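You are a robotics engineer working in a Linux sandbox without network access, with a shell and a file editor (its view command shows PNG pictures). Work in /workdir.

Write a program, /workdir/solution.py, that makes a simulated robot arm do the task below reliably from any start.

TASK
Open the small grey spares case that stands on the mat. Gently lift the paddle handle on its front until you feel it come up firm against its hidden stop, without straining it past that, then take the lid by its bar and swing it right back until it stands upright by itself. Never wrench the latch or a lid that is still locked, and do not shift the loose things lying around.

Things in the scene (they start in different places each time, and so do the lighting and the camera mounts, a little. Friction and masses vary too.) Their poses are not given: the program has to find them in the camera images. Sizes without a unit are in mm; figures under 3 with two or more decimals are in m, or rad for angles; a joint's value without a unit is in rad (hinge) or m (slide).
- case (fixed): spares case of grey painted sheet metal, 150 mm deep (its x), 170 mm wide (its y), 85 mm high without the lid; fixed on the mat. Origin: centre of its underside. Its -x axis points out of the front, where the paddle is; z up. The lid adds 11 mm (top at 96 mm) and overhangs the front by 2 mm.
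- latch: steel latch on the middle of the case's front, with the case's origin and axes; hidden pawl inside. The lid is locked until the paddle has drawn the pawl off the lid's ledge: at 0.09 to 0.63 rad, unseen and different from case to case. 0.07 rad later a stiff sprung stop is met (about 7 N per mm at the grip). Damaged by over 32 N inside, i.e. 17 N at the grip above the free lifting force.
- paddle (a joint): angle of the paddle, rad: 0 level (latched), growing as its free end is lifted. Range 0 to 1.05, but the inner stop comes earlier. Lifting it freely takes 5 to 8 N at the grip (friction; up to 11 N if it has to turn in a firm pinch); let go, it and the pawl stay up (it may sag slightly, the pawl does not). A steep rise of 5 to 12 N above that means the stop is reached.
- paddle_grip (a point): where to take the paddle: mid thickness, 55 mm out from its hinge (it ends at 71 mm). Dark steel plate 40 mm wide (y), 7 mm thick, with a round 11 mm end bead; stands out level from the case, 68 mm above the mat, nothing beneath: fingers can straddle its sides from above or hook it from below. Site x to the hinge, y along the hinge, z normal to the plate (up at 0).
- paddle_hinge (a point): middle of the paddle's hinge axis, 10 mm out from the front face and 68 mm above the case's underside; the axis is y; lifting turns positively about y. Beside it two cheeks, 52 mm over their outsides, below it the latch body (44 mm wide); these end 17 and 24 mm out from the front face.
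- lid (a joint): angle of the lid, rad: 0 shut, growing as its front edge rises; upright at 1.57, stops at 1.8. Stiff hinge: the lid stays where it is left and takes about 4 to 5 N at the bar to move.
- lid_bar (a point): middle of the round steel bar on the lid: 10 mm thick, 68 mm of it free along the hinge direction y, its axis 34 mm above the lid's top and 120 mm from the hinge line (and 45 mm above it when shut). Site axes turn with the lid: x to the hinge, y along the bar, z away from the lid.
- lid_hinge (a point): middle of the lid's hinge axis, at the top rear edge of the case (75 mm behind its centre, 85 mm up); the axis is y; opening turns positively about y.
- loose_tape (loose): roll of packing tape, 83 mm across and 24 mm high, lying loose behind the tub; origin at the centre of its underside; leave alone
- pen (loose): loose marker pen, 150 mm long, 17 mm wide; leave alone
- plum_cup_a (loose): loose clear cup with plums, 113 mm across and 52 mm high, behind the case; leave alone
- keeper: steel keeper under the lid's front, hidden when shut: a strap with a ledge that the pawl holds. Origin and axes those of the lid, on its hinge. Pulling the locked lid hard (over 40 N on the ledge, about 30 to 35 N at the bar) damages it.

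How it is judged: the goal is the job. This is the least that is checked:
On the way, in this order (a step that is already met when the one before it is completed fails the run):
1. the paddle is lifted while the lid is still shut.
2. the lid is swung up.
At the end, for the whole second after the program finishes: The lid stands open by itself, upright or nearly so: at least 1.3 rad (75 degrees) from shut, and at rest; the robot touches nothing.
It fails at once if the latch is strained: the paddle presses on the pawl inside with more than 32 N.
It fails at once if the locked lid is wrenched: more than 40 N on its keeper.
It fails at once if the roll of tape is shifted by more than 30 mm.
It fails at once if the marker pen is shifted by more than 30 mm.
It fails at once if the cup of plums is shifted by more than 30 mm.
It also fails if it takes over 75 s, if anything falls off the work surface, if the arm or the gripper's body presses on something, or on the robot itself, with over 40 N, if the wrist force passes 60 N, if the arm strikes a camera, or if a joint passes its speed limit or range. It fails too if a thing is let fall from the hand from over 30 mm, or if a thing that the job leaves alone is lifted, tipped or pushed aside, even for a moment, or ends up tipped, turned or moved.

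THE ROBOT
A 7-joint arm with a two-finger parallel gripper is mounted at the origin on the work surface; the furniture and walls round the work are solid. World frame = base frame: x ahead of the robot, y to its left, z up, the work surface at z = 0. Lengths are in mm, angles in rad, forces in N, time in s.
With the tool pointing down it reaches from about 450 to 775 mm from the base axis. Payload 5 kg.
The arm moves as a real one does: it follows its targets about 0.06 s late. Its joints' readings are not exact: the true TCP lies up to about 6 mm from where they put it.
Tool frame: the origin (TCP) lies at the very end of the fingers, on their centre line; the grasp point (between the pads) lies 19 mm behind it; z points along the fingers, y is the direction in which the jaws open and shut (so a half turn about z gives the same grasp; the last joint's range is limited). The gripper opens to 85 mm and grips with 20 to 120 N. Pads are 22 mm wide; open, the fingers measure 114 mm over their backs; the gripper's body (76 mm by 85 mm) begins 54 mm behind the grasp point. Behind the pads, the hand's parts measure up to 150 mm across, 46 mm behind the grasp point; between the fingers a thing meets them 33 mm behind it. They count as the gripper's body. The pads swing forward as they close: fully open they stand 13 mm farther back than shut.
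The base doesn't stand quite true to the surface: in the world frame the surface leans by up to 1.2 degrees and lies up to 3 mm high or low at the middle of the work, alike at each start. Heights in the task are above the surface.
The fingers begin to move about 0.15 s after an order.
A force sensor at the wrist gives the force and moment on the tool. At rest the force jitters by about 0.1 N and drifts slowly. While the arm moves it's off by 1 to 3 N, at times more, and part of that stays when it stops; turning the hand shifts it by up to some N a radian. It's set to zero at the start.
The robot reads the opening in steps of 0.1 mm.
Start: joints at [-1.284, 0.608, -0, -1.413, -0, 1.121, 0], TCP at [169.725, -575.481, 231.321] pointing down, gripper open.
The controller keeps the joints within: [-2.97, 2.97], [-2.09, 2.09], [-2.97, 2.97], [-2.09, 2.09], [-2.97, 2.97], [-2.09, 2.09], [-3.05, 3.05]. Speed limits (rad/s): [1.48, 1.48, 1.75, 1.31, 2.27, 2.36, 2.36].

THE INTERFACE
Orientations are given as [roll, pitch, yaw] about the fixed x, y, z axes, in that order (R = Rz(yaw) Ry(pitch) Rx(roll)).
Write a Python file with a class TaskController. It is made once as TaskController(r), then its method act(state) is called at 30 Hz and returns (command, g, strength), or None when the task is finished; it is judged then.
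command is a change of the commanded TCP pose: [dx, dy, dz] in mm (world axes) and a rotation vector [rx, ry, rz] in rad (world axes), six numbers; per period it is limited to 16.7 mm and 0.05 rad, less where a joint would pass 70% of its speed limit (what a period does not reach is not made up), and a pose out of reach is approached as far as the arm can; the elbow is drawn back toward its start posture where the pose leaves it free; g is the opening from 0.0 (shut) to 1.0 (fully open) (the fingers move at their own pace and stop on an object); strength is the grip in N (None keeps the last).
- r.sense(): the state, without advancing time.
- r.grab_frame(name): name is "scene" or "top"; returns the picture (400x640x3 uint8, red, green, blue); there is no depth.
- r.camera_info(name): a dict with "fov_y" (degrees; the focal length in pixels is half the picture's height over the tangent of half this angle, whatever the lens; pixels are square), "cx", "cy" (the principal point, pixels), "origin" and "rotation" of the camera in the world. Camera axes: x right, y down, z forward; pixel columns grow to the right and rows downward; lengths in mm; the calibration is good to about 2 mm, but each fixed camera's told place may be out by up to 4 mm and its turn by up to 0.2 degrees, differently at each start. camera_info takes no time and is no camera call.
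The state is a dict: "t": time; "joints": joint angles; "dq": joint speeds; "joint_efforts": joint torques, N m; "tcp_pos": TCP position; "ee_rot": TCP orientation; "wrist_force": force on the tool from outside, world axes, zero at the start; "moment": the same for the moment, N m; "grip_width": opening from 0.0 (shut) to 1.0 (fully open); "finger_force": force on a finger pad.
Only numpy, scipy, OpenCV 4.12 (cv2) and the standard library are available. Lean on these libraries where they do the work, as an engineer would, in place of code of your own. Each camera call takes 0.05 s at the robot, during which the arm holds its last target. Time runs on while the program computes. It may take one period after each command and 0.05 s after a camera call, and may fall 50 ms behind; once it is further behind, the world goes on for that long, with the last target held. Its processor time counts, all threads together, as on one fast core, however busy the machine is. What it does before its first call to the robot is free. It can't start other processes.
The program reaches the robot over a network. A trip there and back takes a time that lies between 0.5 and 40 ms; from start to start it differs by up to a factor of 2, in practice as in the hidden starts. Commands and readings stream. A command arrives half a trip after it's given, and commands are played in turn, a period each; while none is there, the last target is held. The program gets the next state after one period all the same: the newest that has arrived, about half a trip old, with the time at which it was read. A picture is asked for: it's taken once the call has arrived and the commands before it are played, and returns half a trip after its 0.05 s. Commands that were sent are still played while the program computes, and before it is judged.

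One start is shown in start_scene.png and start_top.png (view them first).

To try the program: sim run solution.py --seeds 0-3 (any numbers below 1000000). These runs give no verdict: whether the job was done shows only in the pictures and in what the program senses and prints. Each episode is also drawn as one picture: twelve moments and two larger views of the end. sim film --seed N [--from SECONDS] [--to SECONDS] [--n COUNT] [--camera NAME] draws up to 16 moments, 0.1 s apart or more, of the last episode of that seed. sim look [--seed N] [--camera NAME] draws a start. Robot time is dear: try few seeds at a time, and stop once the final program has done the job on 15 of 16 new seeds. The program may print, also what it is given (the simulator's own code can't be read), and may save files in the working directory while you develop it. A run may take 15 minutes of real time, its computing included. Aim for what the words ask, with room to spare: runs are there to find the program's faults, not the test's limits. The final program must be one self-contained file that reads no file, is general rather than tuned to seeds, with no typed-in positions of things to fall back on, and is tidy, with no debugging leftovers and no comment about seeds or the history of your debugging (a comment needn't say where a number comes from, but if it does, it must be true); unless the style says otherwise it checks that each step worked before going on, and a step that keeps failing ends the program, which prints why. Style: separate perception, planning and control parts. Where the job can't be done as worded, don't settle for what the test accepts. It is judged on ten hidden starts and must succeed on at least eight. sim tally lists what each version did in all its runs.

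View /workdir/start_scene.png

View /workdir/start_top.png

```bash
cd /workdir; ls -la; sim --help; nproc; python3 -c "import matplotlib; print('mpl')"
```

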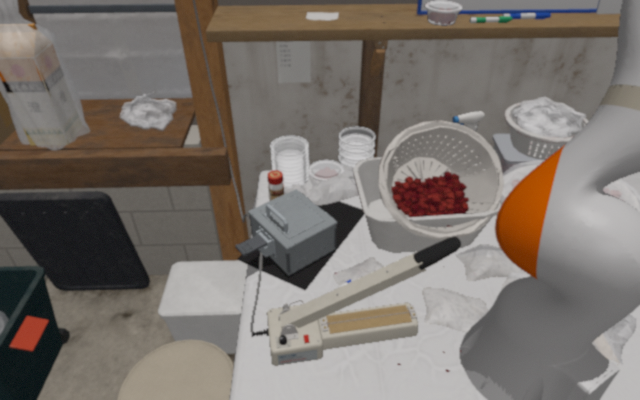

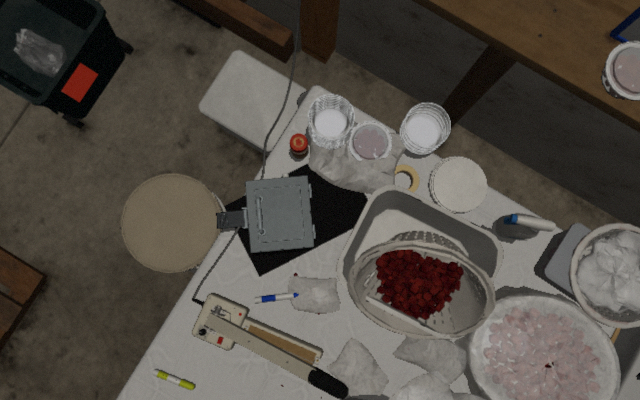

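```text
total 740
drwxr-xr-x  3 agent agent   4096 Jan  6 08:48 .
drwxr-xr-x 23 root  root    4096 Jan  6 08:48 ..
drwxr-xr-x  2 agent agent   4096 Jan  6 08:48 pics
-rw-r--r--  1 agent agent 315883 Jan  1  1970 start_scene.png
-rw-r--r--  1 agent agent 424060 Jan  1  1970 start_top.png
usage: sim [-h] {run,look,film,tally} ...

positional arguments:
  {run,look,film,tally}

options:
  -h, --help            show this help message and exit
4
Traceback (most recent call last):
  File "<string>", line 1, in <module>
    import matplotlib; print('mpl')
    ^^^^^^^^^^^^^^^^^
ModuleNotFoundError: No module named 'matplotlib'
```

```bash
cd /workdir; sim run --help; sim look --help; sim film --help; ls pics; python3 -V; pip list 2>/dev/null
cat > cap.py <<'E'
import numpy as np, cv2, pickle, os, time
class TaskController:
    def __init__(s, r):
        s.r=r
    def act(s, st):
        r=s.r
        d={'st':st}
        for n in ('scene','top'):
            d[n]=r.grab_frame(n); d[n+'_info']=r.camera_info(n)
            print(n,d[n+'_info'])
        print(st)
        os.makedirs('caps',exist_ok=True)
        pickle.dump(d,open('caps/%d.pkl'%int(time.time()*1000),'wb'))
        return None
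E
sim run cap.py --seeds 0-1; ls caps
```

```text
usage: sim run [-h] [--seeds SEEDS] [--film] program

positional arguments:
  program

options:
  -h, --help     show this help message and exit
  --seeds SEEDS
  --film
usage: sim look [-h] [--seed SEED] [--camera CAMERA]

options:
  -h, --help       show this help message and exit
  --seed SEED
  --camera CAMERA
usage: sim film [-h] [--seed SEED] [--from START] [--to STOP] [--n N]
                [--camera CAMERA]

options:
  -h, --help       show this help message and exit
  --seed SEED
  --from START
  --to STOP
  --n N
  --camera CAMERA
Python 3.13.15
seed 0: ran (1.47 s)
  peaks (forces smoothed over 0.04 s; joint_speed as a share of its limit): {'wrist_N': 0.03, 'joint_speed': 0.0}
  printed:
    scene {'fov_y': 46.077771346799906, 'cx': 322.85555767712765, 'cy': 195.78964047710772, 'origin': array([-248.92387832,  645.44665727,  820.17714176]), 'rotation': array([-2.22440786,  0.01632025, -2.17488723])}
    top {'fov_y': 39.92030362417696, 'cx': 322.2188865124439, 'cy': 208.19978129838842, 'origin': array([ 449.00571753,  170.87445371, 1412.58463781]), 'rotation': array([-3.05461845, -0.0148364 , -1.56676483])}
    {'t': 0.0, 'joints': array([-1.28400109e+00,  6.07799554e-01,  2.22377302e-06, -1.41319925e+00,
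           -2.04741262e-08,  1.12059822e+00,  2.10189236e-06]), 'dq': array([-7.82329082e-04, -3.36965456e-05, -6.12535773e-04,  5.46120132e-04,
           -2.47587669e-05,  8.60894940e-04,  1.49977715e-04]), 'joint_efforts': array([-2.63294678e-01, -5.87526034e+01, -5.64164301e-01,  2.35950676e+01,
           -6.47754547e-01,  5.94467197e-02,  9.95137223e-03]), 'tcp_pos': array([ 169.72585225, -575.48187153,  231.32163385]), 'ee_rot': array([-3.14159140e+00,  4.36843528e-06, -1.28400135e+00]), 'wrist_force': array([0., 0., 0.]), 'moment': array([-0.00193227, -0.00124986, -0.00290644]), 'finger_force': 0.0, 'grip_width': 0.9996955503512881}
seed 1: ran (1.46 s)
  peaks (forces smoothed over 0.04 s; joint_speed as a share of its limit): {'wrist_N': 0.03, 'joint_speed': 0.0}
  printed:
    scene {'fov_y': 46.077771346799906, 'cx': 322.85555767712765, 'cy': 195.78964047710772, 'origin': array([-233.65626443,  663.30630302,  824.65864758]), 'rotation': array([-2.22182449e+00, -2.20811618e-03, -2.13426124e+00])}
    top {'fov_y': 39.92030362417696, 'cx': 322.2188865124439, 'cy': 208.19978129838842, 'origin': array([ 451.27923062,  159.39229418, 1409.85717837]), 'rotation': array([-3.07896217, -0.01967532, -1.59028138])}
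    {'t': 0.0, 'joints': array([-1.28399973e+00,  6.07800799e-01,  3.28911024e-07, -1.41320060e+00,
            3.63348837e-07,  1.12060182e+00, -5.83725769e-07]), 'dq': array([-6.88695963e-04,  2.04098050e-04,  6.09090110e-04,  1.10004907e-03,
            5.56165328e-05,  3.74865956e-04,  3.33422061e-04]), 'joint_efforts': array([-2.61843227e-01, -5.87418033e+01, -5.58972265e-01,  2.36079240e+01,
           -6.38133892e-01,  6.35947418e-02,  9.78227061e-03]), 'tcp_pos': array([ 169.72517384, -575.48011511,  231.32039967]), 'ee_rot': array([-3.14159214e+00,  1.05600026e-05, -1.28399903e+00]), 'wrist_force': array([0., 0., 0.]), 'moment': array([ 0.0028681 , -0.00656209,  0.00194146]), 'finger_force': 0.0, 'grip_width': 0.9996955503512881}
2 run
1799225418450.pkl
1799225418507.pkl
```

```bash
cd /workdir; sim run cap.py --seeds 2-13 | grep -c ran; ls pics; sim look --seed 2; sim look --seed 2 --camera foo
cat > v.py <<'E'
import pickle,glob,cv2,numpy as np
D=[pickle.load(open(f,'rb')) for f in sorted(glob.glob('caps/*.pkl'))]
for n,(x0,y0) in (('top',(180,130)),('scene',(200,150))):
    t=[cv2.resize(d[n][y0:y0+170,x0:x0+200,::-1],None,fx=2,fy=2,interpolation=cv2.INTER_CUBIC) for d in D[:12]]
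    cv2.imwrite(n+'_m.png',np.vstack([np.hstack(t[i:i+4]) for i in (0,4,8)]))
E
python3 v.py
```

View /workdir/top_m.png

View /workdir/scene_m.png

```text
12
picture: /workdir/pics/look_1.png
refused: cameras: scene, top
```

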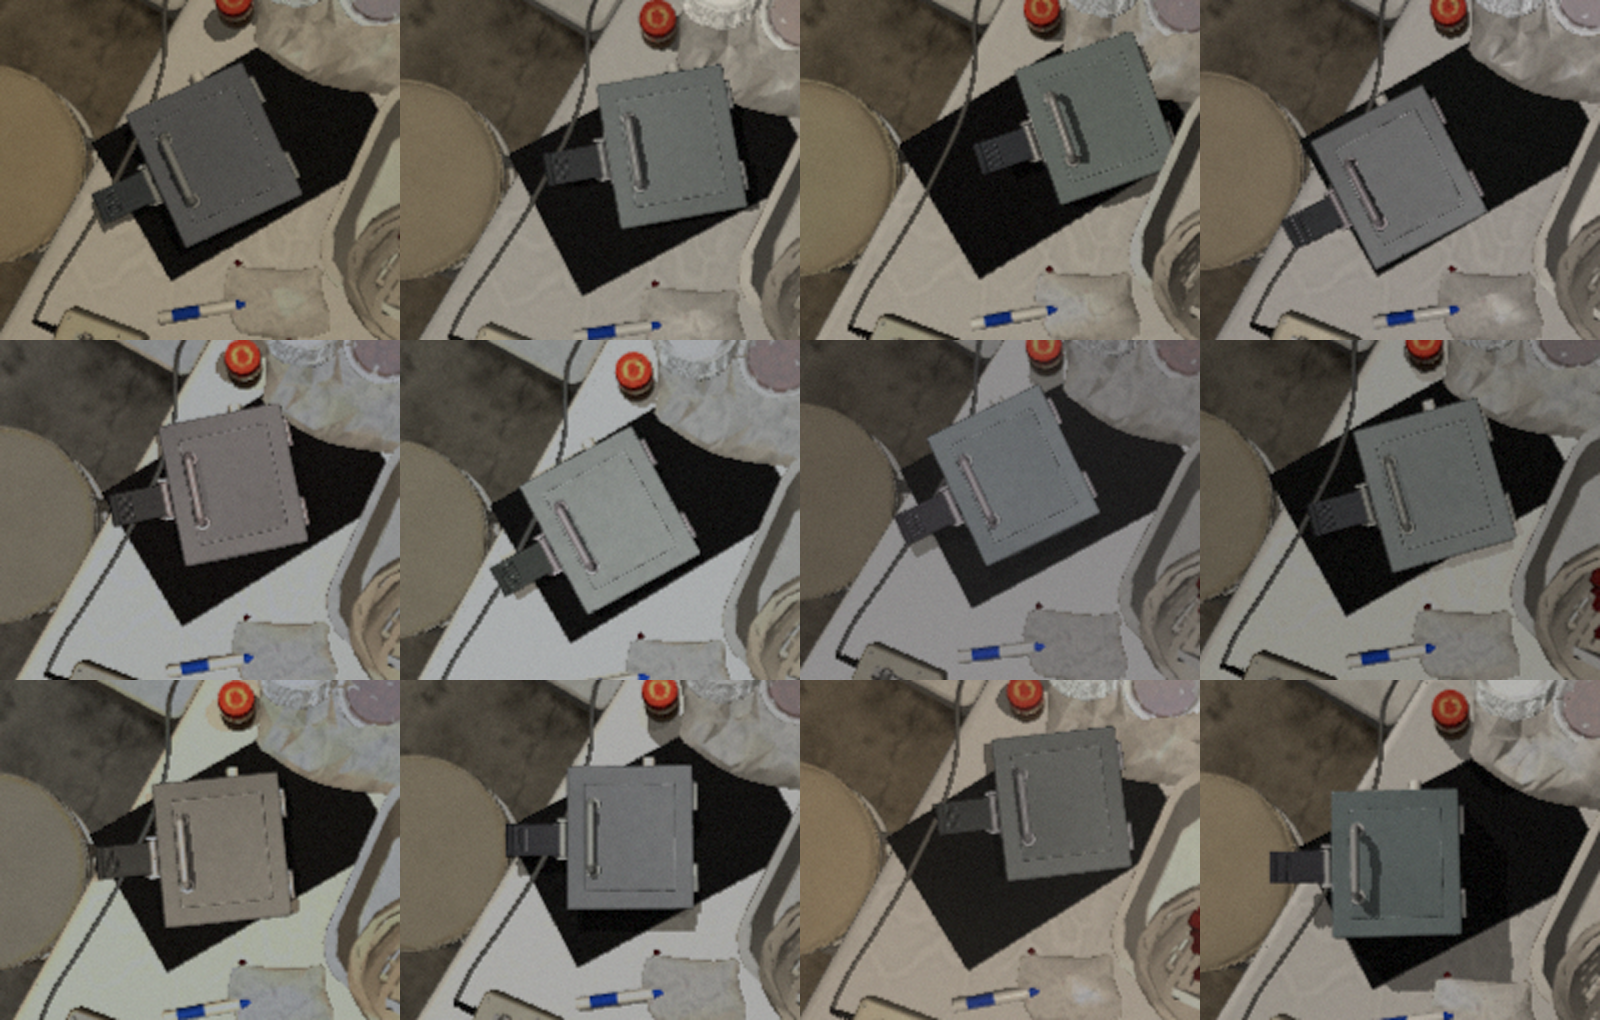

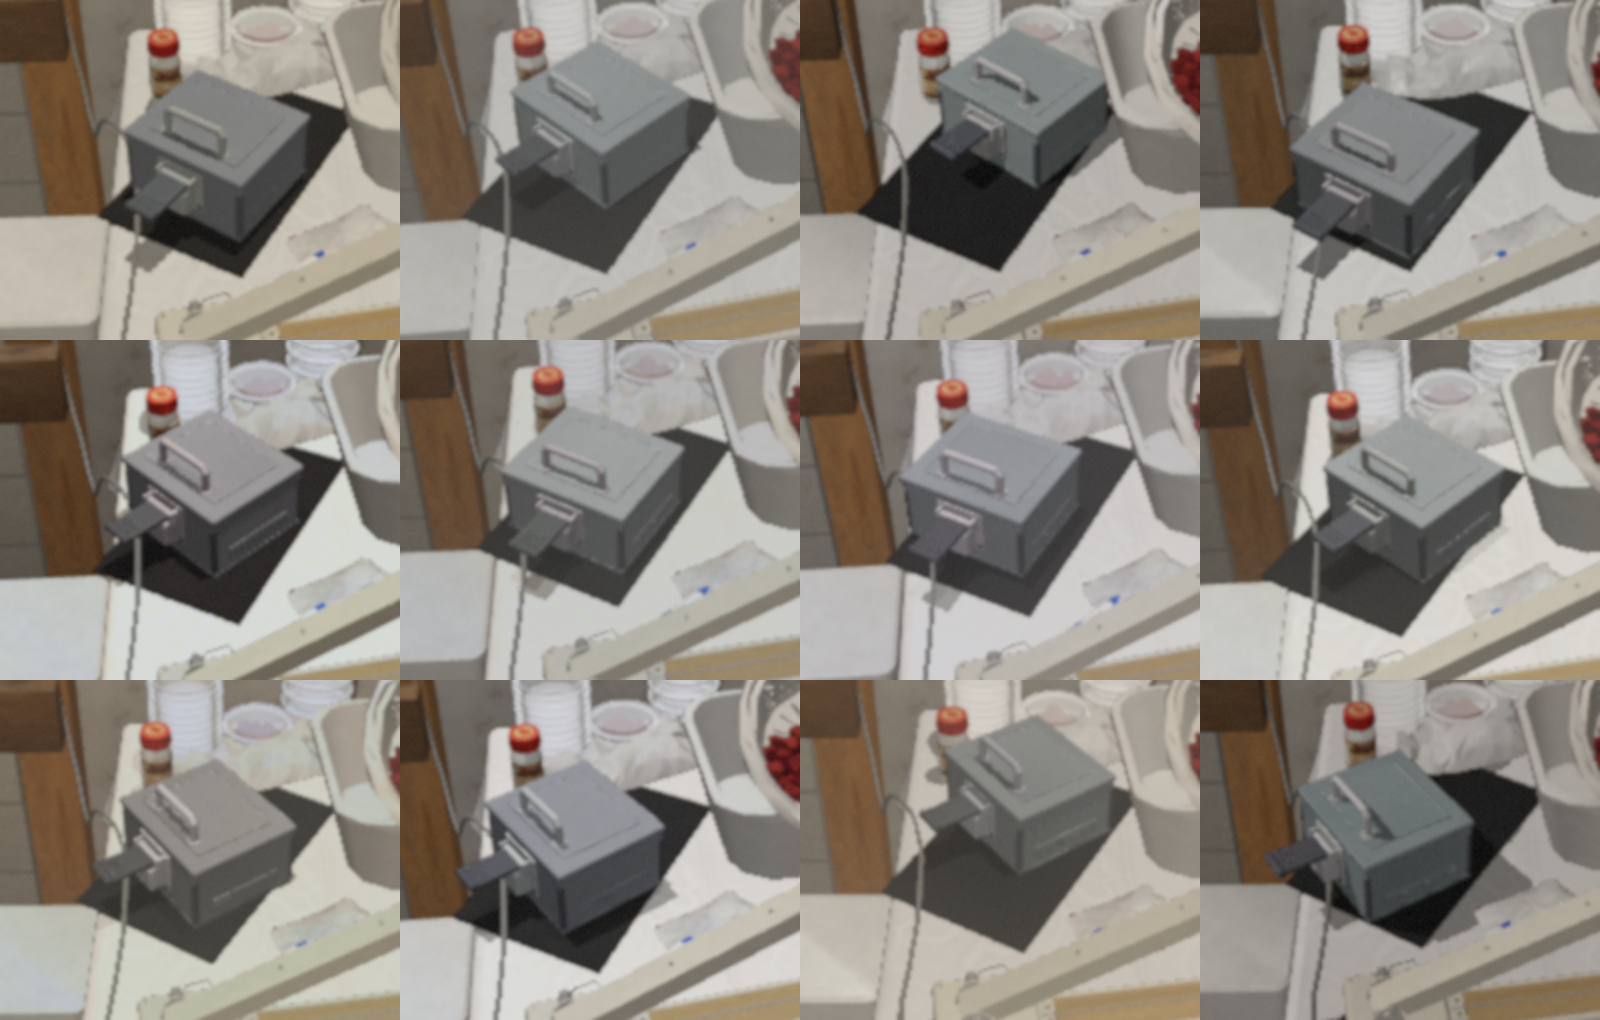

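```bash
cd /workdir; cat > perc.py <<'E'
import numpy as np
import cv2
from scipy.ndimage import map_coordinates, maximum_filter
from scipy.optimize import least_squares
from scipy.spatial.transform import Rotation

# Geometry of the case in its own frame (mm).
LID_FRONT, LID_BACK, HALF_WIDTH, LID_TOP = -77.0, 75.0, 85.0, 96.0
CASE_FRONT = -75.0
PADDLE_HINGE = np.array([-85.0, 0.0, 68.0])
PADDLE_GRIP, PADDLE_LENGTH, PADDLE_HALF_WIDTH = 55.0, 71.0, 20.0
LID_HINGE = np.array([75.0, 0.0, 85.0])
BAR_RADIUS, BAR_RISE = 120.0, 45.0
BAR = LID_HINGE + [-np.sqrt(BAR_RADIUS ** 2 - BAR_RISE ** 2), 0.0, BAR_RISE]
REACH = (400.0, 825.0)


def rot_z(a):
    return Rotation.from_euler("z", a).as_matrix()


class View:
    """One calibrated picture and its colour gradients."""

    def __init__(self, image, info):
        self.origin = np.asarray(info["origin"], float)
        self.rot = Rotation.from_euler("xyz", info["rotation"]).as_matrix()
        self.focal = image.shape[0] / 2 / np.tan(np.radians(info["fov_y"]) / 2)
        self.centre = np.array([info["cx"], info["cy"]])
        self.size = np.array(image.shape[1::-1])
        self.image = cv2.GaussianBlur(np.sqrt(image.astype(np.float32)), (0, 0), 0.6)

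    def project(self, points):
        c = (points - self.origin) @ self.rot
        return self.focal * c[..., :2] / c[..., 2:] + self.centre

    def on_plane(self, pixels, z):
        rays = np.c_[(pixels - self.centre) / self.focal, np.ones(len(pixels))] @ self.rot.T
        return self.origin + rays * ((z - self.origin[2]) / rays[:, 2:])

    def sample(self, pixels):
        p = pixels.astype(np.float32)
        return cv2.remap(self.image, p[..., 0], p[..., 1], cv2.INTER_CUBIC,
                         borderMode=cv2.BORDER_REPLICATE)


def outline_edges():
    """Edges seen from above: the rim of the lid and the outline of the paddle."""
    f, b, w, z = LID_FRONT, LID_BACK, HALF_WIDTH, LID_TOP
    tip, root, pw, pz = PADDLE_HINGE[0] - PADDLE_LENGTH, PADDLE_HINGE[0] - 12, PADDLE_HALF_WIDTH, PADDLE_HINGE[2]
    return [((f, -w, z), (b, -w, z)), ((f, w, z), (b, w, z)), ((b, -w, z), (b, w, z)),
            ((f, -w, z), (f, -28, z)), ((f, 28, z), (f, w, z)),
            ((tip, -pw, pz), (root, -pw, pz)), ((tip, pw, pz), (root, pw, pz)),
            ((tip, -pw, pz), (tip, pw, pz))]


def edge_points(edges, spacing):
    points, tangents = [], []
    for a, b in np.array(edges, float):
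        length = np.linalg.norm(b - a)
        for s in np.linspace(4, length - 4, int(length / spacing)):
            points.append(a + (b - a) * s / length)
            tangents.append((b - a) / length)
    return np.array(points), np.array(tangents)


def saturate(contrast):
    return contrast / (contrast + 0.25)


def candidate_poses(top, count=10, cell=3.0):
    """Best matches (x, y, z, yaw) of the case's outline in the overhead picture."""
    corners = top.on_plane(np.array([[0, 0], [0, 1], [1, 0], [1, 1]]) * top.size, LID_TOP)
    low = np.maximum(corners.min(0)[:2], -REACH[1])
    high = np.minimum(corners.max(0)[:2], REACH[1])
    x, y = np.meshgrid(np.arange(low[0], high[0], cell), np.arange(low[1], high[1], cell))
    plan = top.sample(top.project(np.dstack([x, y, np.full_like(x, LID_TOP)])))
    gx, gy = (cv2.Sobel(plan, cv2.CV_32F, dx, 1 - dx, scale=0.125) for dx in (1, 0))
    xx, xy, yy = (gx * gx).mean(2), (gx * gy).mean(2), (gy * gy).mean(2)
    points, tangents = edge_points(outline_edges(), 10.0)
    pad = int(np.linalg.norm(points[:, :2], axis=1).max() / cell) + 2
    best, best_yaw = np.zeros(x.shape, np.float32), np.zeros(x.shape, np.float32)
    for yaw in np.radians(np.arange(0, 180, 3.0)):
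        c, s = np.float32(np.cos(yaw)), np.float32(np.sin(yaw))
        along = cv2.sqrt(np.abs(c * c * xx + 2 * c * s * xy + s * s * yy))
        across = cv2.sqrt(np.abs(s * s * xx - 2 * c * s * xy + c * c * yy))
        maps = [np.pad(cv2.blur(saturate(np.maximum(a - b, 0)), (2, 2)), pad)
                for a, b in ((along, across), (across, along))]
        for turn in (yaw, yaw - np.pi):
            cells = np.rint(points @ rot_z(turn).T / cell).astype(int) + pad
            score = np.zeros_like(best)
            for (i, j, _), t in zip(cells, tangents):
                score += maps[int(abs(t[0]) > 0.5)][j:j + x.shape[0], i:i + x.shape[1]]
            best_yaw[score > best] = turn
            np.maximum(best, score, out=best)
    radius = np.hypot(x, y)
    best[(radius < REACH[0]) | (radius > REACH[1])] = 0
    peaks = np.flatnonzero((best == maximum_filter(best, 7)) & (best > 0))
    peaks = peaks[np.argsort(-best.flat[peaks])[:count]]
    print(np.round(best.flat[peaks]/len(points),2))
    return [np.array([x.flat[k], y.flat[k], 0.0, best_yaw.flat[k]]) for k in peaks]


def to_world(pose, points):
    return points @ rot_z(pose[3]).T + pose[:3]


def match_edges(view, pose, points, tangents, span):
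    """For each model point: the nearby picture edge, its normal and its strength (0 to 1)."""
    pixels = view.project(to_world(pose, points))
    t = view.project(to_world(pose, points + tangents)) - pixels
    t /= np.linalg.norm(t, axis=1, keepdims=True)
    normals = t[:, ::-1] * [1, -1]
    steps = np.arange(-span - 0.5, span + 0.51, 0.25)
    line = pixels[:, None] + steps[:, None] * normals[:, None]
    profile = sum(view.sample(line + k * t[:, None]) for k in (-1, 0, 1)) / 3
    contrast = np.sqrt(((profile[:, 4:] - profile[:, :-4]) ** 2).mean(2))
    steps = steps[2:-2]
    k = np.argmax(contrast * np.exp(-0.5 * (steps / span) ** 2 * 0.5), axis=1)
    strength = saturate(contrast[np.arange(len(k)), k]) * (np.abs(steps[k]) < span - 0.1)
    return pixels + steps[k, None] * normals, normals, strength


def fit_pose(views, pose):
    """Fit (x, y, z, yaw) to the edges in all views; returns it with each view's support."""
    points, tangents = edge_points(outline_edges(), 6.0)
    shifts = np.zeros((len(views), 2))
    for span in (5.0, 3.0, 2.0, 1.5):
        matches = []
        for v, sh in zip(views, shifts):
            v.centre = v.centre + sh
            matches.append(match_edges(v, pose, points, tangents, span))
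            v.centre = v.centre - sh

        def errors(p):
            world = to_world(p[:4], points)
            return [((v.project(world) + sh - e) * n).sum(1)
                    for v, sh, (e, n, _) in zip(views, p[4:].reshape(-1, 2), matches)]

        def residuals(p):
            return np.concatenate([e * m[2] for e, m in zip(errors(p), matches)] + [p[4:] * 0.15, [p[2] * 0.03]])
        p = least_squares(residuals, np.r_[pose, shifts.ravel()], loss="soft_l1", f_scale=0.4,
                          x_scale=[1, 1, 1, 0.01] + [0.5] * shifts.size, max_nfev=10).x
        pose, shifts = p[:4], p[4:].reshape(-1, 2)
    support = [np.mean(m[2] * (np.abs(e) < 0.9)) for e, m in zip(errors(p), matches)]
    return pose, support, shifts
E
cat > v2.py <<'E'
import pickle,glob,time
from perc import *
np.set_printoptions(precision=2,suppress=True)
D=[pickle.load(open(f,'rb')) for f in sorted(glob.glob('caps/*.pkl'))]
T=[];
for d in D:
    V=[View(d[n],d[n+'_info']) for n in('top','scene')]
    t=time.time();C=candidate_poses(V[0],5);t1=time.time()
    R=[fit_pose(V,c) for c in C]
    R.sort(key=lambda r:-sum(r[1]))
    p,s,sh=R[0]
    print(p[:3],np.degrees(p[3]).round(1),np.array(s),sh.ravel(),[round(float(sum(r[1])),2) for r in R],round(t1-t,2),round(time.time()-t1,2))
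    for v,n,h in zip(V,('top','scene'),sh):
        c=(v.project(to_world(p,np.array([-35,0,70.])))-50).astype(int)
        im=cv2.resize(d[n][c[1]:c[1]+100,c[0]-8:c[0]+112,::-1],None,fx=4,fy=4,interpolation=cv2.INTER_CUBIC)
        pts,_=edge_points(outline_edges()+[(BAR+[0,-34,0],BAR+[0,34,0]),((-75,-85,0),(-75,85,0)),((-75,-85,0),(75,-85,0))],6)
        for q in (v.project(to_world(p,pts))+h-c+[8,0]+.5)*4-.5: cv2.circle(im,tuple(np.rint(q).astype(int)),1,(0,255,255),-1)
        T.append(im)
cv2.imwrite('o.png',np.vstack([np.hstack(T[i:i+4]) for i in (0,4,8)]))
E
python3 v2.py
```

View /workdir/o.png

```text
[0.66 0.45 0.45 0.44 0.44]
[517.3  219.9   39.85] -66.4 [0.61 0.68] [ 2.71 -8.35 -2.54  6.71] [1.29, 1.12, 0.9, 0.83, 0.78] 0.26 0.09
[0.59 0.47 0.44 0.44 0.43]
[539.6  169.82  35.97] -79.8 [0.76 0.65] [  1.28 -14.84  -4.85   4.95] [1.41, 0.89, 0.83, 0.79, 0.78] 0.24 0.08
[0.6  0.49 0.47 0.46 0.45]
[562.03 137.06  38.07] -72.7 [0.71 0.62] [  5.76 -12.97  -2.61   5.29] [1.33, 0.94, 0.88, 0.82, 0.8] 0.25 0.08
[0.7  0.46 0.45 0.43 0.43]
[496.68 252.33  47.17] -63.7 [0.66 0.72] [ 4.66 -9.6  -3.79  7.52] [1.38, 0.94, 0.92, 0.79, 0.73] 0.24 0.08
[0.58 0.45 0.45 0.44 0.44]
[532.77 203.5   35.13] -79.3 [0.65 0.65] [  2.58 -14.84  -7.83   1.65] [1.3, 0.97, 0.91, 0.82, 0.74] 0.27 0.08
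[0.7  0.45 0.45 0.43 0.42]
[519.69 237.69  46.55] -63.0 [0.73 0.66] [  9.65 -11.43   0.43   5.17] [1.39, 0.91, 0.85, 0.82, 0.82] 0.26 0.08
[0.61 0.43 0.41 0.4  0.4 ]
[546.65 235.4   41.45] -63.2 [0.72 0.64] [ 9.54 -8.24  0.46  4.68] [1.37, 0.83, 0.76, 0.75, 0.74] 0.25 0.08
[0.64 0.46 0.45 0.45 0.44]
[518.61 183.99  42.87] -75.6 [0.71 0.62] [  4.11 -15.32  -4.47   6.06] [1.33, 0.89, 0.87, 0.84, 0.83] 0.27 0.08
[0.59 0.45 0.44 0.43 0.43]
[508.06 212.    36.46] -85.8 [0.66 0.66] [  3.32 -14.09  -6.54   1.1 ] [1.31, 0.86, 0.81, 0.76, 0.63] 0.26 0.08
[0.6  0.45 0.44 0.44 0.43]
[507.03 226.49  33.49] -88.8 [0.71 0.64] [  4.02 -18.03  -6.13   1.78] [1.35, 0.89, 0.87, 0.72, 0.66] 0.24 0.07
[0.58 0.48 0.45 0.45 0.43]
[550.22 135.92  29.09] -85.3 [0.73 0.66] [ -4.41 -15.05 -11.33   1.47] [1.39, 0.85, 0.79, 0.77, 0.71] 0.26 0.08
[0.64 0.45 0.45 0.43 0.42]
[510.64 256.2   28.99] -87.9 [0.64 0.66] [ 5.88 -9.79 -2.2   1.95] [1.3, 0.92, 0.89, 0.85, 0.83] 0.24 0.08
[0.65 0.54 0.46 0.45 0.44]
[479.59 248.08  45.75] -62.2 [0.76 0.71] [  3.8  -12.38  -3.79   6.28] [1.48, 1.04, 0.84, 0.82, 0.79] 0.25 0.08
[0.53 0.45 0.44 0.44 0.43]
[548.74 156.08  32.22] -80.7 [0.75 0.64] [  0.14 -15.44  -7.25   1.96] [1.39, 0.87, 0.85, 0.83, 0.7] 0.25 0.08
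```

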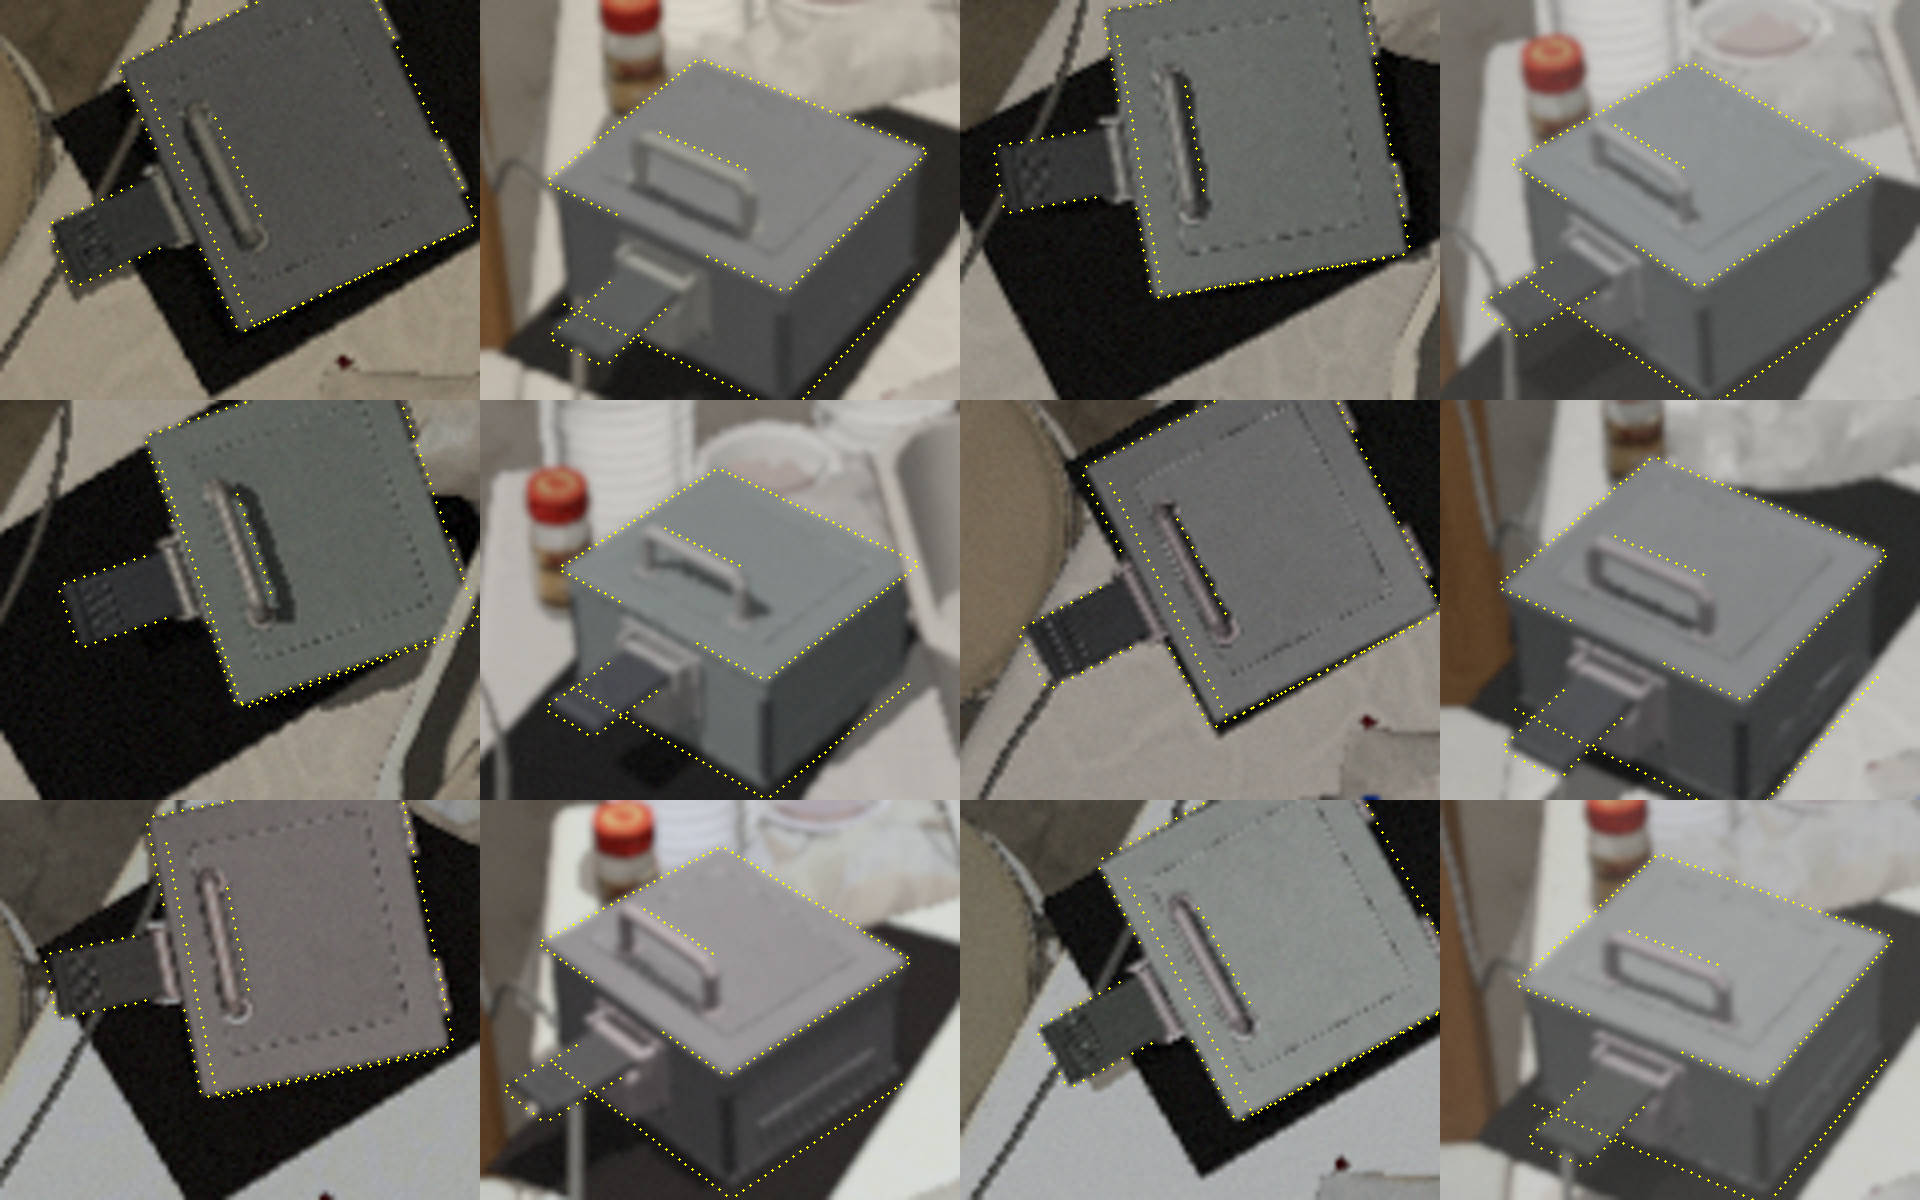

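```bash
cd /workdir; sed -i 's/\[p\[4:\] \* 0.15, \[p\[2\] \* 0.03\]\]/[p[4:] * 0.15]/; s/^BAR = .*/BAR = LID_HINGE + [-120.0, 0.0, 45.0]/; /print(np.round(best/d' perc.py
sed -i 's/\[p\[4:\] \* 0.15\]/[p[4:] * 3.0]/; s/loss="soft_l1", f_scale=0.4,/loss="linear",/' perc.py
python3 v2.py
cat > v3.py <<'E'
import pickle,glob,time
from perc import *
np.set_printoptions(precision=1,suppress=True,linewidth=200)
D=[pickle.load(open(f,'rb')) for f in sorted(glob.glob('caps/*.pkl'))]
for d in D:
    V=[View(d[n],d[n+'_info']) for n in('top','scene')]
    p,s,sh=fit_pose(V,candidate_poses(V[0],1)[0])
    out=[]
    for v in V:
        o=[]
        for e in outline_edges():
            pts,t=edge_points([e],5)
            m,n,st=match_edges(v,p,pts,t,3)
            w=(v.on_plane(m,e[0][2]+p[2])-p[:3])@rot_z(p[3])
            o.append(np.median(w[:,1 if abs(t[0,0])>.5 else 0]))
        out.append(np.array(o))
    print(*out)
E
python3 v3.py
```

View /workdir/o.png

```text
[536.31 216.01   6.3 ] -66.6 [0.66 0.63] [ 0.07 -0.5   0.15  0.45] [1.29, 0.87, 0.7, 0.7, 0.62] 0.24 0.06
[574.13 166.49  -1.65] -80.4 [0.6  0.52] [-0.22 -0.63  0.51  0.29] [1.12, 0.93, 0.8, 0.73, 0.72] 0.22 0.06
[594.72 123.7   -2.92] -73.1 [0.54 0.49] [ 0.39 -0.41 -0.19  0.49] [1.03, 0.83, 0.82, 0.8, 0.79] 0.25 0.06
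[521.2  247.     5.49] -63.7 [0.7  0.54] [ 0.79 -0.31 -0.52  0.4 ] [1.25, 0.9, 0.83, 0.75, 0.73] 0.26 0.06
[570.01 200.91   6.25] -79.7 [0.55 0.53] [ 0.62 -0.19 -0.5   0.34] [1.08, 0.93, 0.86, 0.78, 0.68] 0.27 0.06
[544.88 220.13   6.42] -63.4 [0.74 0.54] [ 0.45 -0.27 -0.3   0.31] [1.28, 0.84, 0.8, 0.8, 0.74] 0.26 0.06
[568.25 219.25   6.07] -63.5 [0.67 0.58] [ 0.64 -0.04 -0.54  0.27] [1.25, 0.76, 0.71, 0.7, 0.69] 0.25 0.06
[554.59 175.68  -0.98] -76.0 [0.56 0.51] [ 0.09 -0.51  0.17  0.45] [1.07, 0.94, 0.85, 0.74, 0.61] 0.26 0.06
[542.63 207.7    8.94] -86.0 [0.64 0.59] [ 0.57 -0.2  -0.45  0.32] [1.23, 0.83, 0.74, 0.66, 0.62] 0.26 0.06
[549.75 220.26  -0.38] -89.3 [0.64 0.51] [-0.05 -0.61  0.37  0.35] [1.16, 0.88, 0.77, 0.7, 0.64] 0.24 0.06
[588.3  145.83   4.85] -85.4 [0.58 0.59] [ 0.22 -0.33 -0.08  0.34] [1.17, 0.81, 0.77, 0.73, 0.72] 0.25 0.06
[534.74 247.85   3.39] -87.9 [0.68 0.58] [ 0.44 -0.29 -0.26  0.32] [1.26, 0.86, 0.85, 0.85, 0.77] 0.23 0.06
[507.36 244.66   6.33] -62.4 [0.53 0.6 ] [-0.18 -0.98  0.64  0.48] [1.13, 1.02, 0.85, 0.82, 0.8] 0.24 0.06
[585.54 155.58   3.44] -81.1 [0.62 0.56] [ 0.03 -0.46  0.19  0.32] [1.18, 0.83, 0.83, 0.82, 0.76] 0.24 0.06
[ -85.6   89.2   76.5  -76.4  -77.   -25.4   21.2 -160.8] [ -88.4   85.8   74.1  -80.   -80.1  -21.4   22.1 -156. ]
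[ -84.4   92.3   76.8  -77.6  -79.4  -17.5   22.5 -157.8] [ -90.6   86.    77.7  -77.   -78.5  -21.6   18.3 -156.3]
[ -86.8   90.6   78.7  -76.4  -77.   -18.7   21.3 -156. ] [ -89.    87.4   75.   -81.2  -82.2  -20.8   21.7 -159.1]
[ -89.2   87.4   78.6  -77.   -81.2  -21.2   19.4 -152.9] [ -87.    88.2   75.   -82.1  -83.   -18.7   22.1 -160. ]
[ -86.8   88.4   78.1  -75.2  -75.2  -19.4   20.  -155.1] [ -88.1   89.    74.1  -81.3  -81.6  -17.6   22.6 -155.3]
[ -86.8   89.8   76.8  -75.8  -75.8  -20.    20.6 -154.2] [ -87.1   88.2   75.9  -80.9  -81.8  -18.7   21.4 -157.1]
[ -87.4   88.1   77.4  -75.2  -75.2  -21.2   19.4 -154.8] [ -86.4   89.1   74.5  -81.7  -81.9  -19.3   22.9 -157.5]
[ -86.2   90.4   78.9  -76.4  -78.2  -18.8   21.2 -157.8] [ -90.    86.9   75.   -79.3  -80.2  -20.8   20.8 -155.3]
[ -86.8   88.1   77.4  -75.2  -75.8  -19.4   20.  -155.1] [ -88.3   88.1   74.2  -81.1  -81.3  -17.5   21.8 -157.3]
[ -84.4   91.8   76.2  -77.6  -79.4  -16.9   22.5 -157.2] [ -91.9   87.    76.6  -78.9  -79.8  -20.8   20.9 -156. ]
[ -86.8   89.3   76.2  -76.4  -75.8  -18.8   20.6 -160.9] [ -90.2   88.3   74.1  -79.2  -79.4  -20.9   21.9 -157.4]
[ -86.8   88.6   76.8  -76.4  -75.2  -18.8   20.6 -154.2] [ -88.2   87.    75.   -81.5  -81.1  -22.5   22.6 -158.8]
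[ -85.3   90.5   76.2  -76.4  -77.   -17.5   23.1 -155.4] [ -89.7   85.8   76.8  -79.9  -80.8  -21.9   19.3 -158. ]
[ -85.6   90.5   76.2  -76.4  -78.2  -18.2   20.6 -156.9] [ -90.1   87.    75.9  -78.5  -79.4  -20.8   20.9 -156.7]
```

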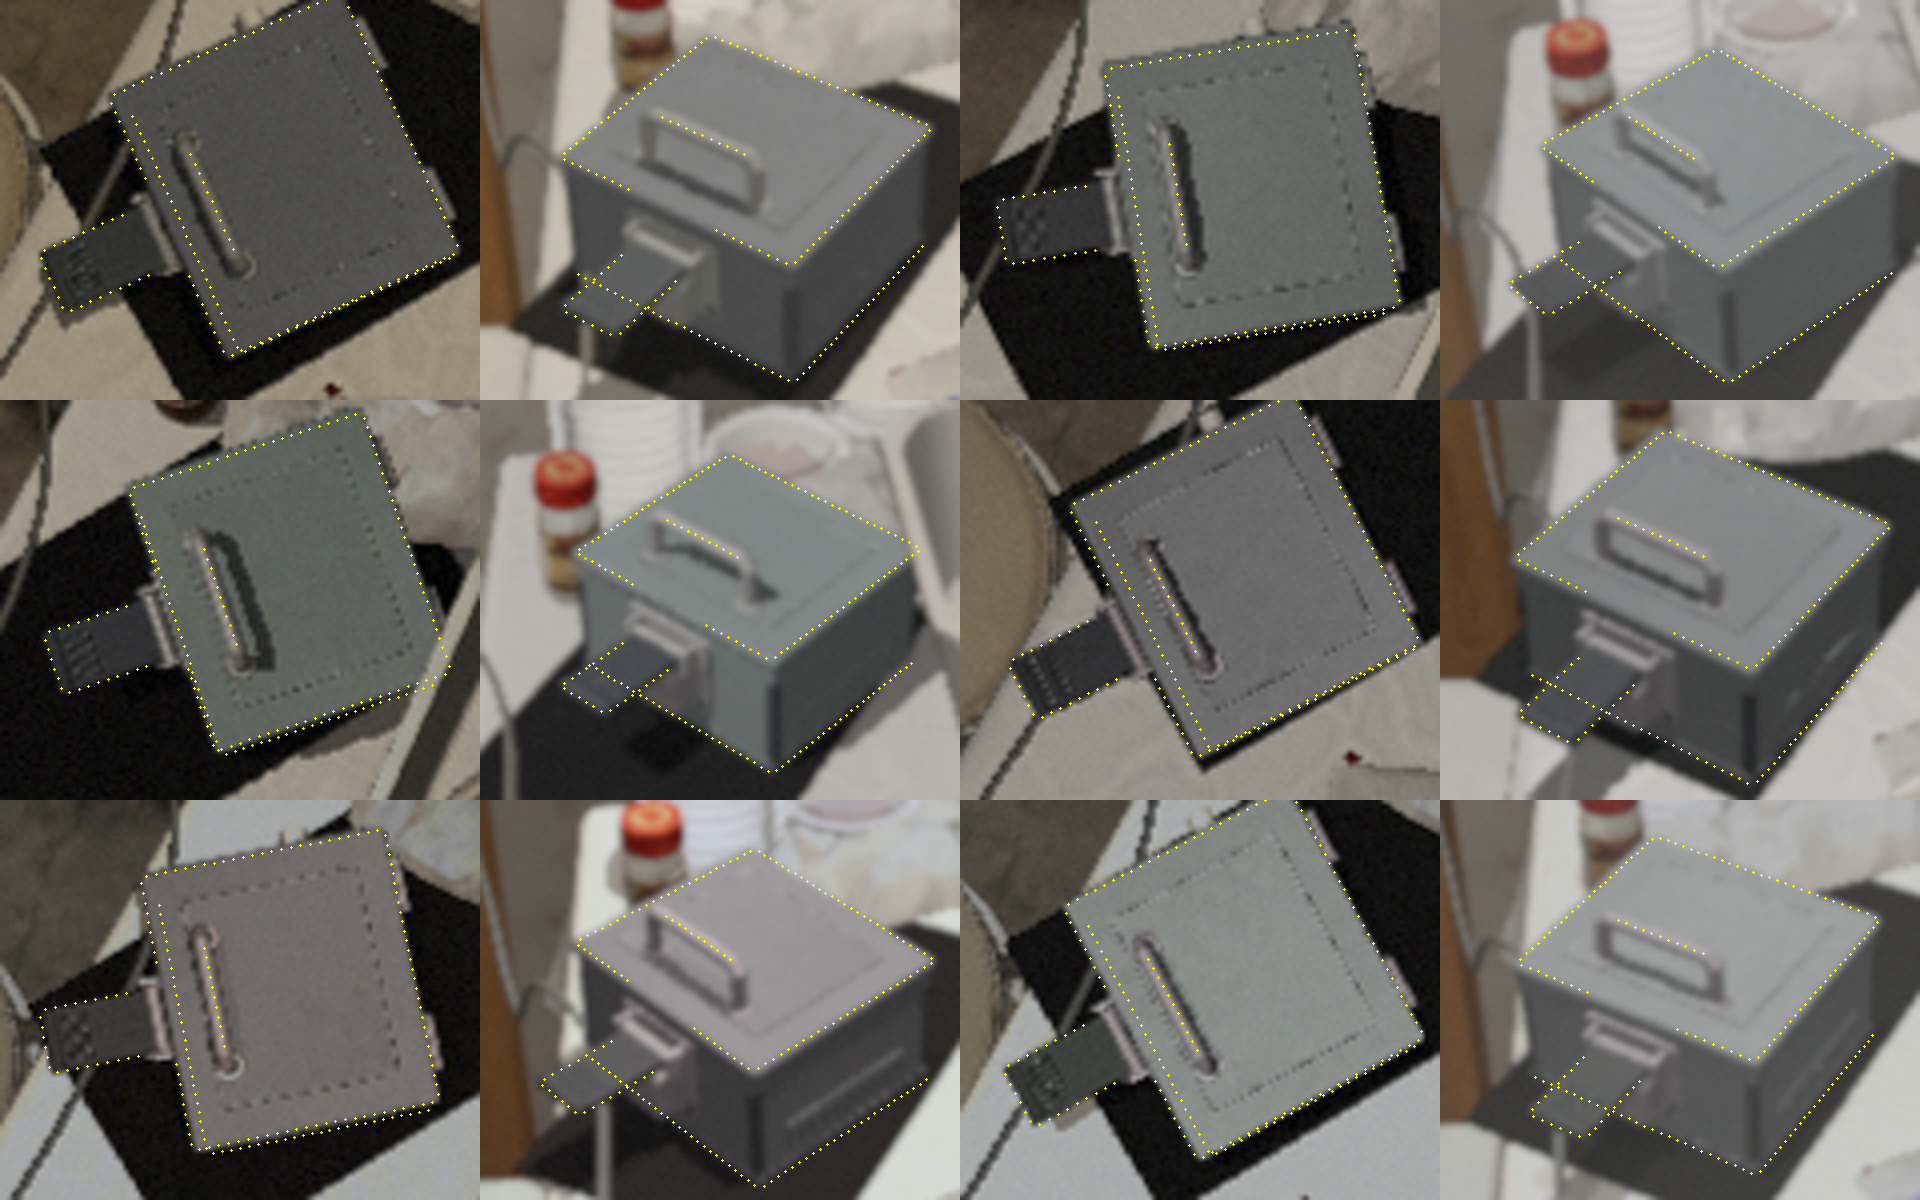

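```bash
cd /workdir; cat > v4.py <<'E'
import pickle,glob,time
from perc import *
D=[pickle.load(open(f,'rb')) for f in sorted(glob.glob('caps/*.pkl'))]
d=D[2]
V=[View(d[n],d[n+'_info']) for n in('top','scene')]
a=cv2.resize(d['top'][...,::-1],None,fx=2,fy=2); b=cv2.resize(d['scene'][...,::-1],None,fx=2,fy=2)
for x in range(200,801,100):
  for y in range(-400,401,100):
    q=V[0].project(np.array([x,y,200.]))*2
    cv2.circle(a,tuple(q.astype(int)),2,(0,255,255),-1);cv2.putText(a,f'{x},{y}',tuple(q.astype(int)),0,.35,(0,255,255))
for px,col in (((420,232),(0,0,255)),((372,252),(0,255,0)),((352,225),(255,0,0))):
    cv2.circle(a,(px[0]*2,px[1]*2),4,col,-1)
    for z in range(0,401,50):
        w=V[0].on_plane(np.array([px]),z); q=(V[1].project(w)[0]*2).astype(int)
        cv2.circle(b,tuple(q),3,col,-1);cv2.putText(b,str(z),tuple(q),0,.4,col)
cv2.imwrite('o.png',np.vstack([a,b]))
E
python3 v4.py
```

View /workdir/o.png

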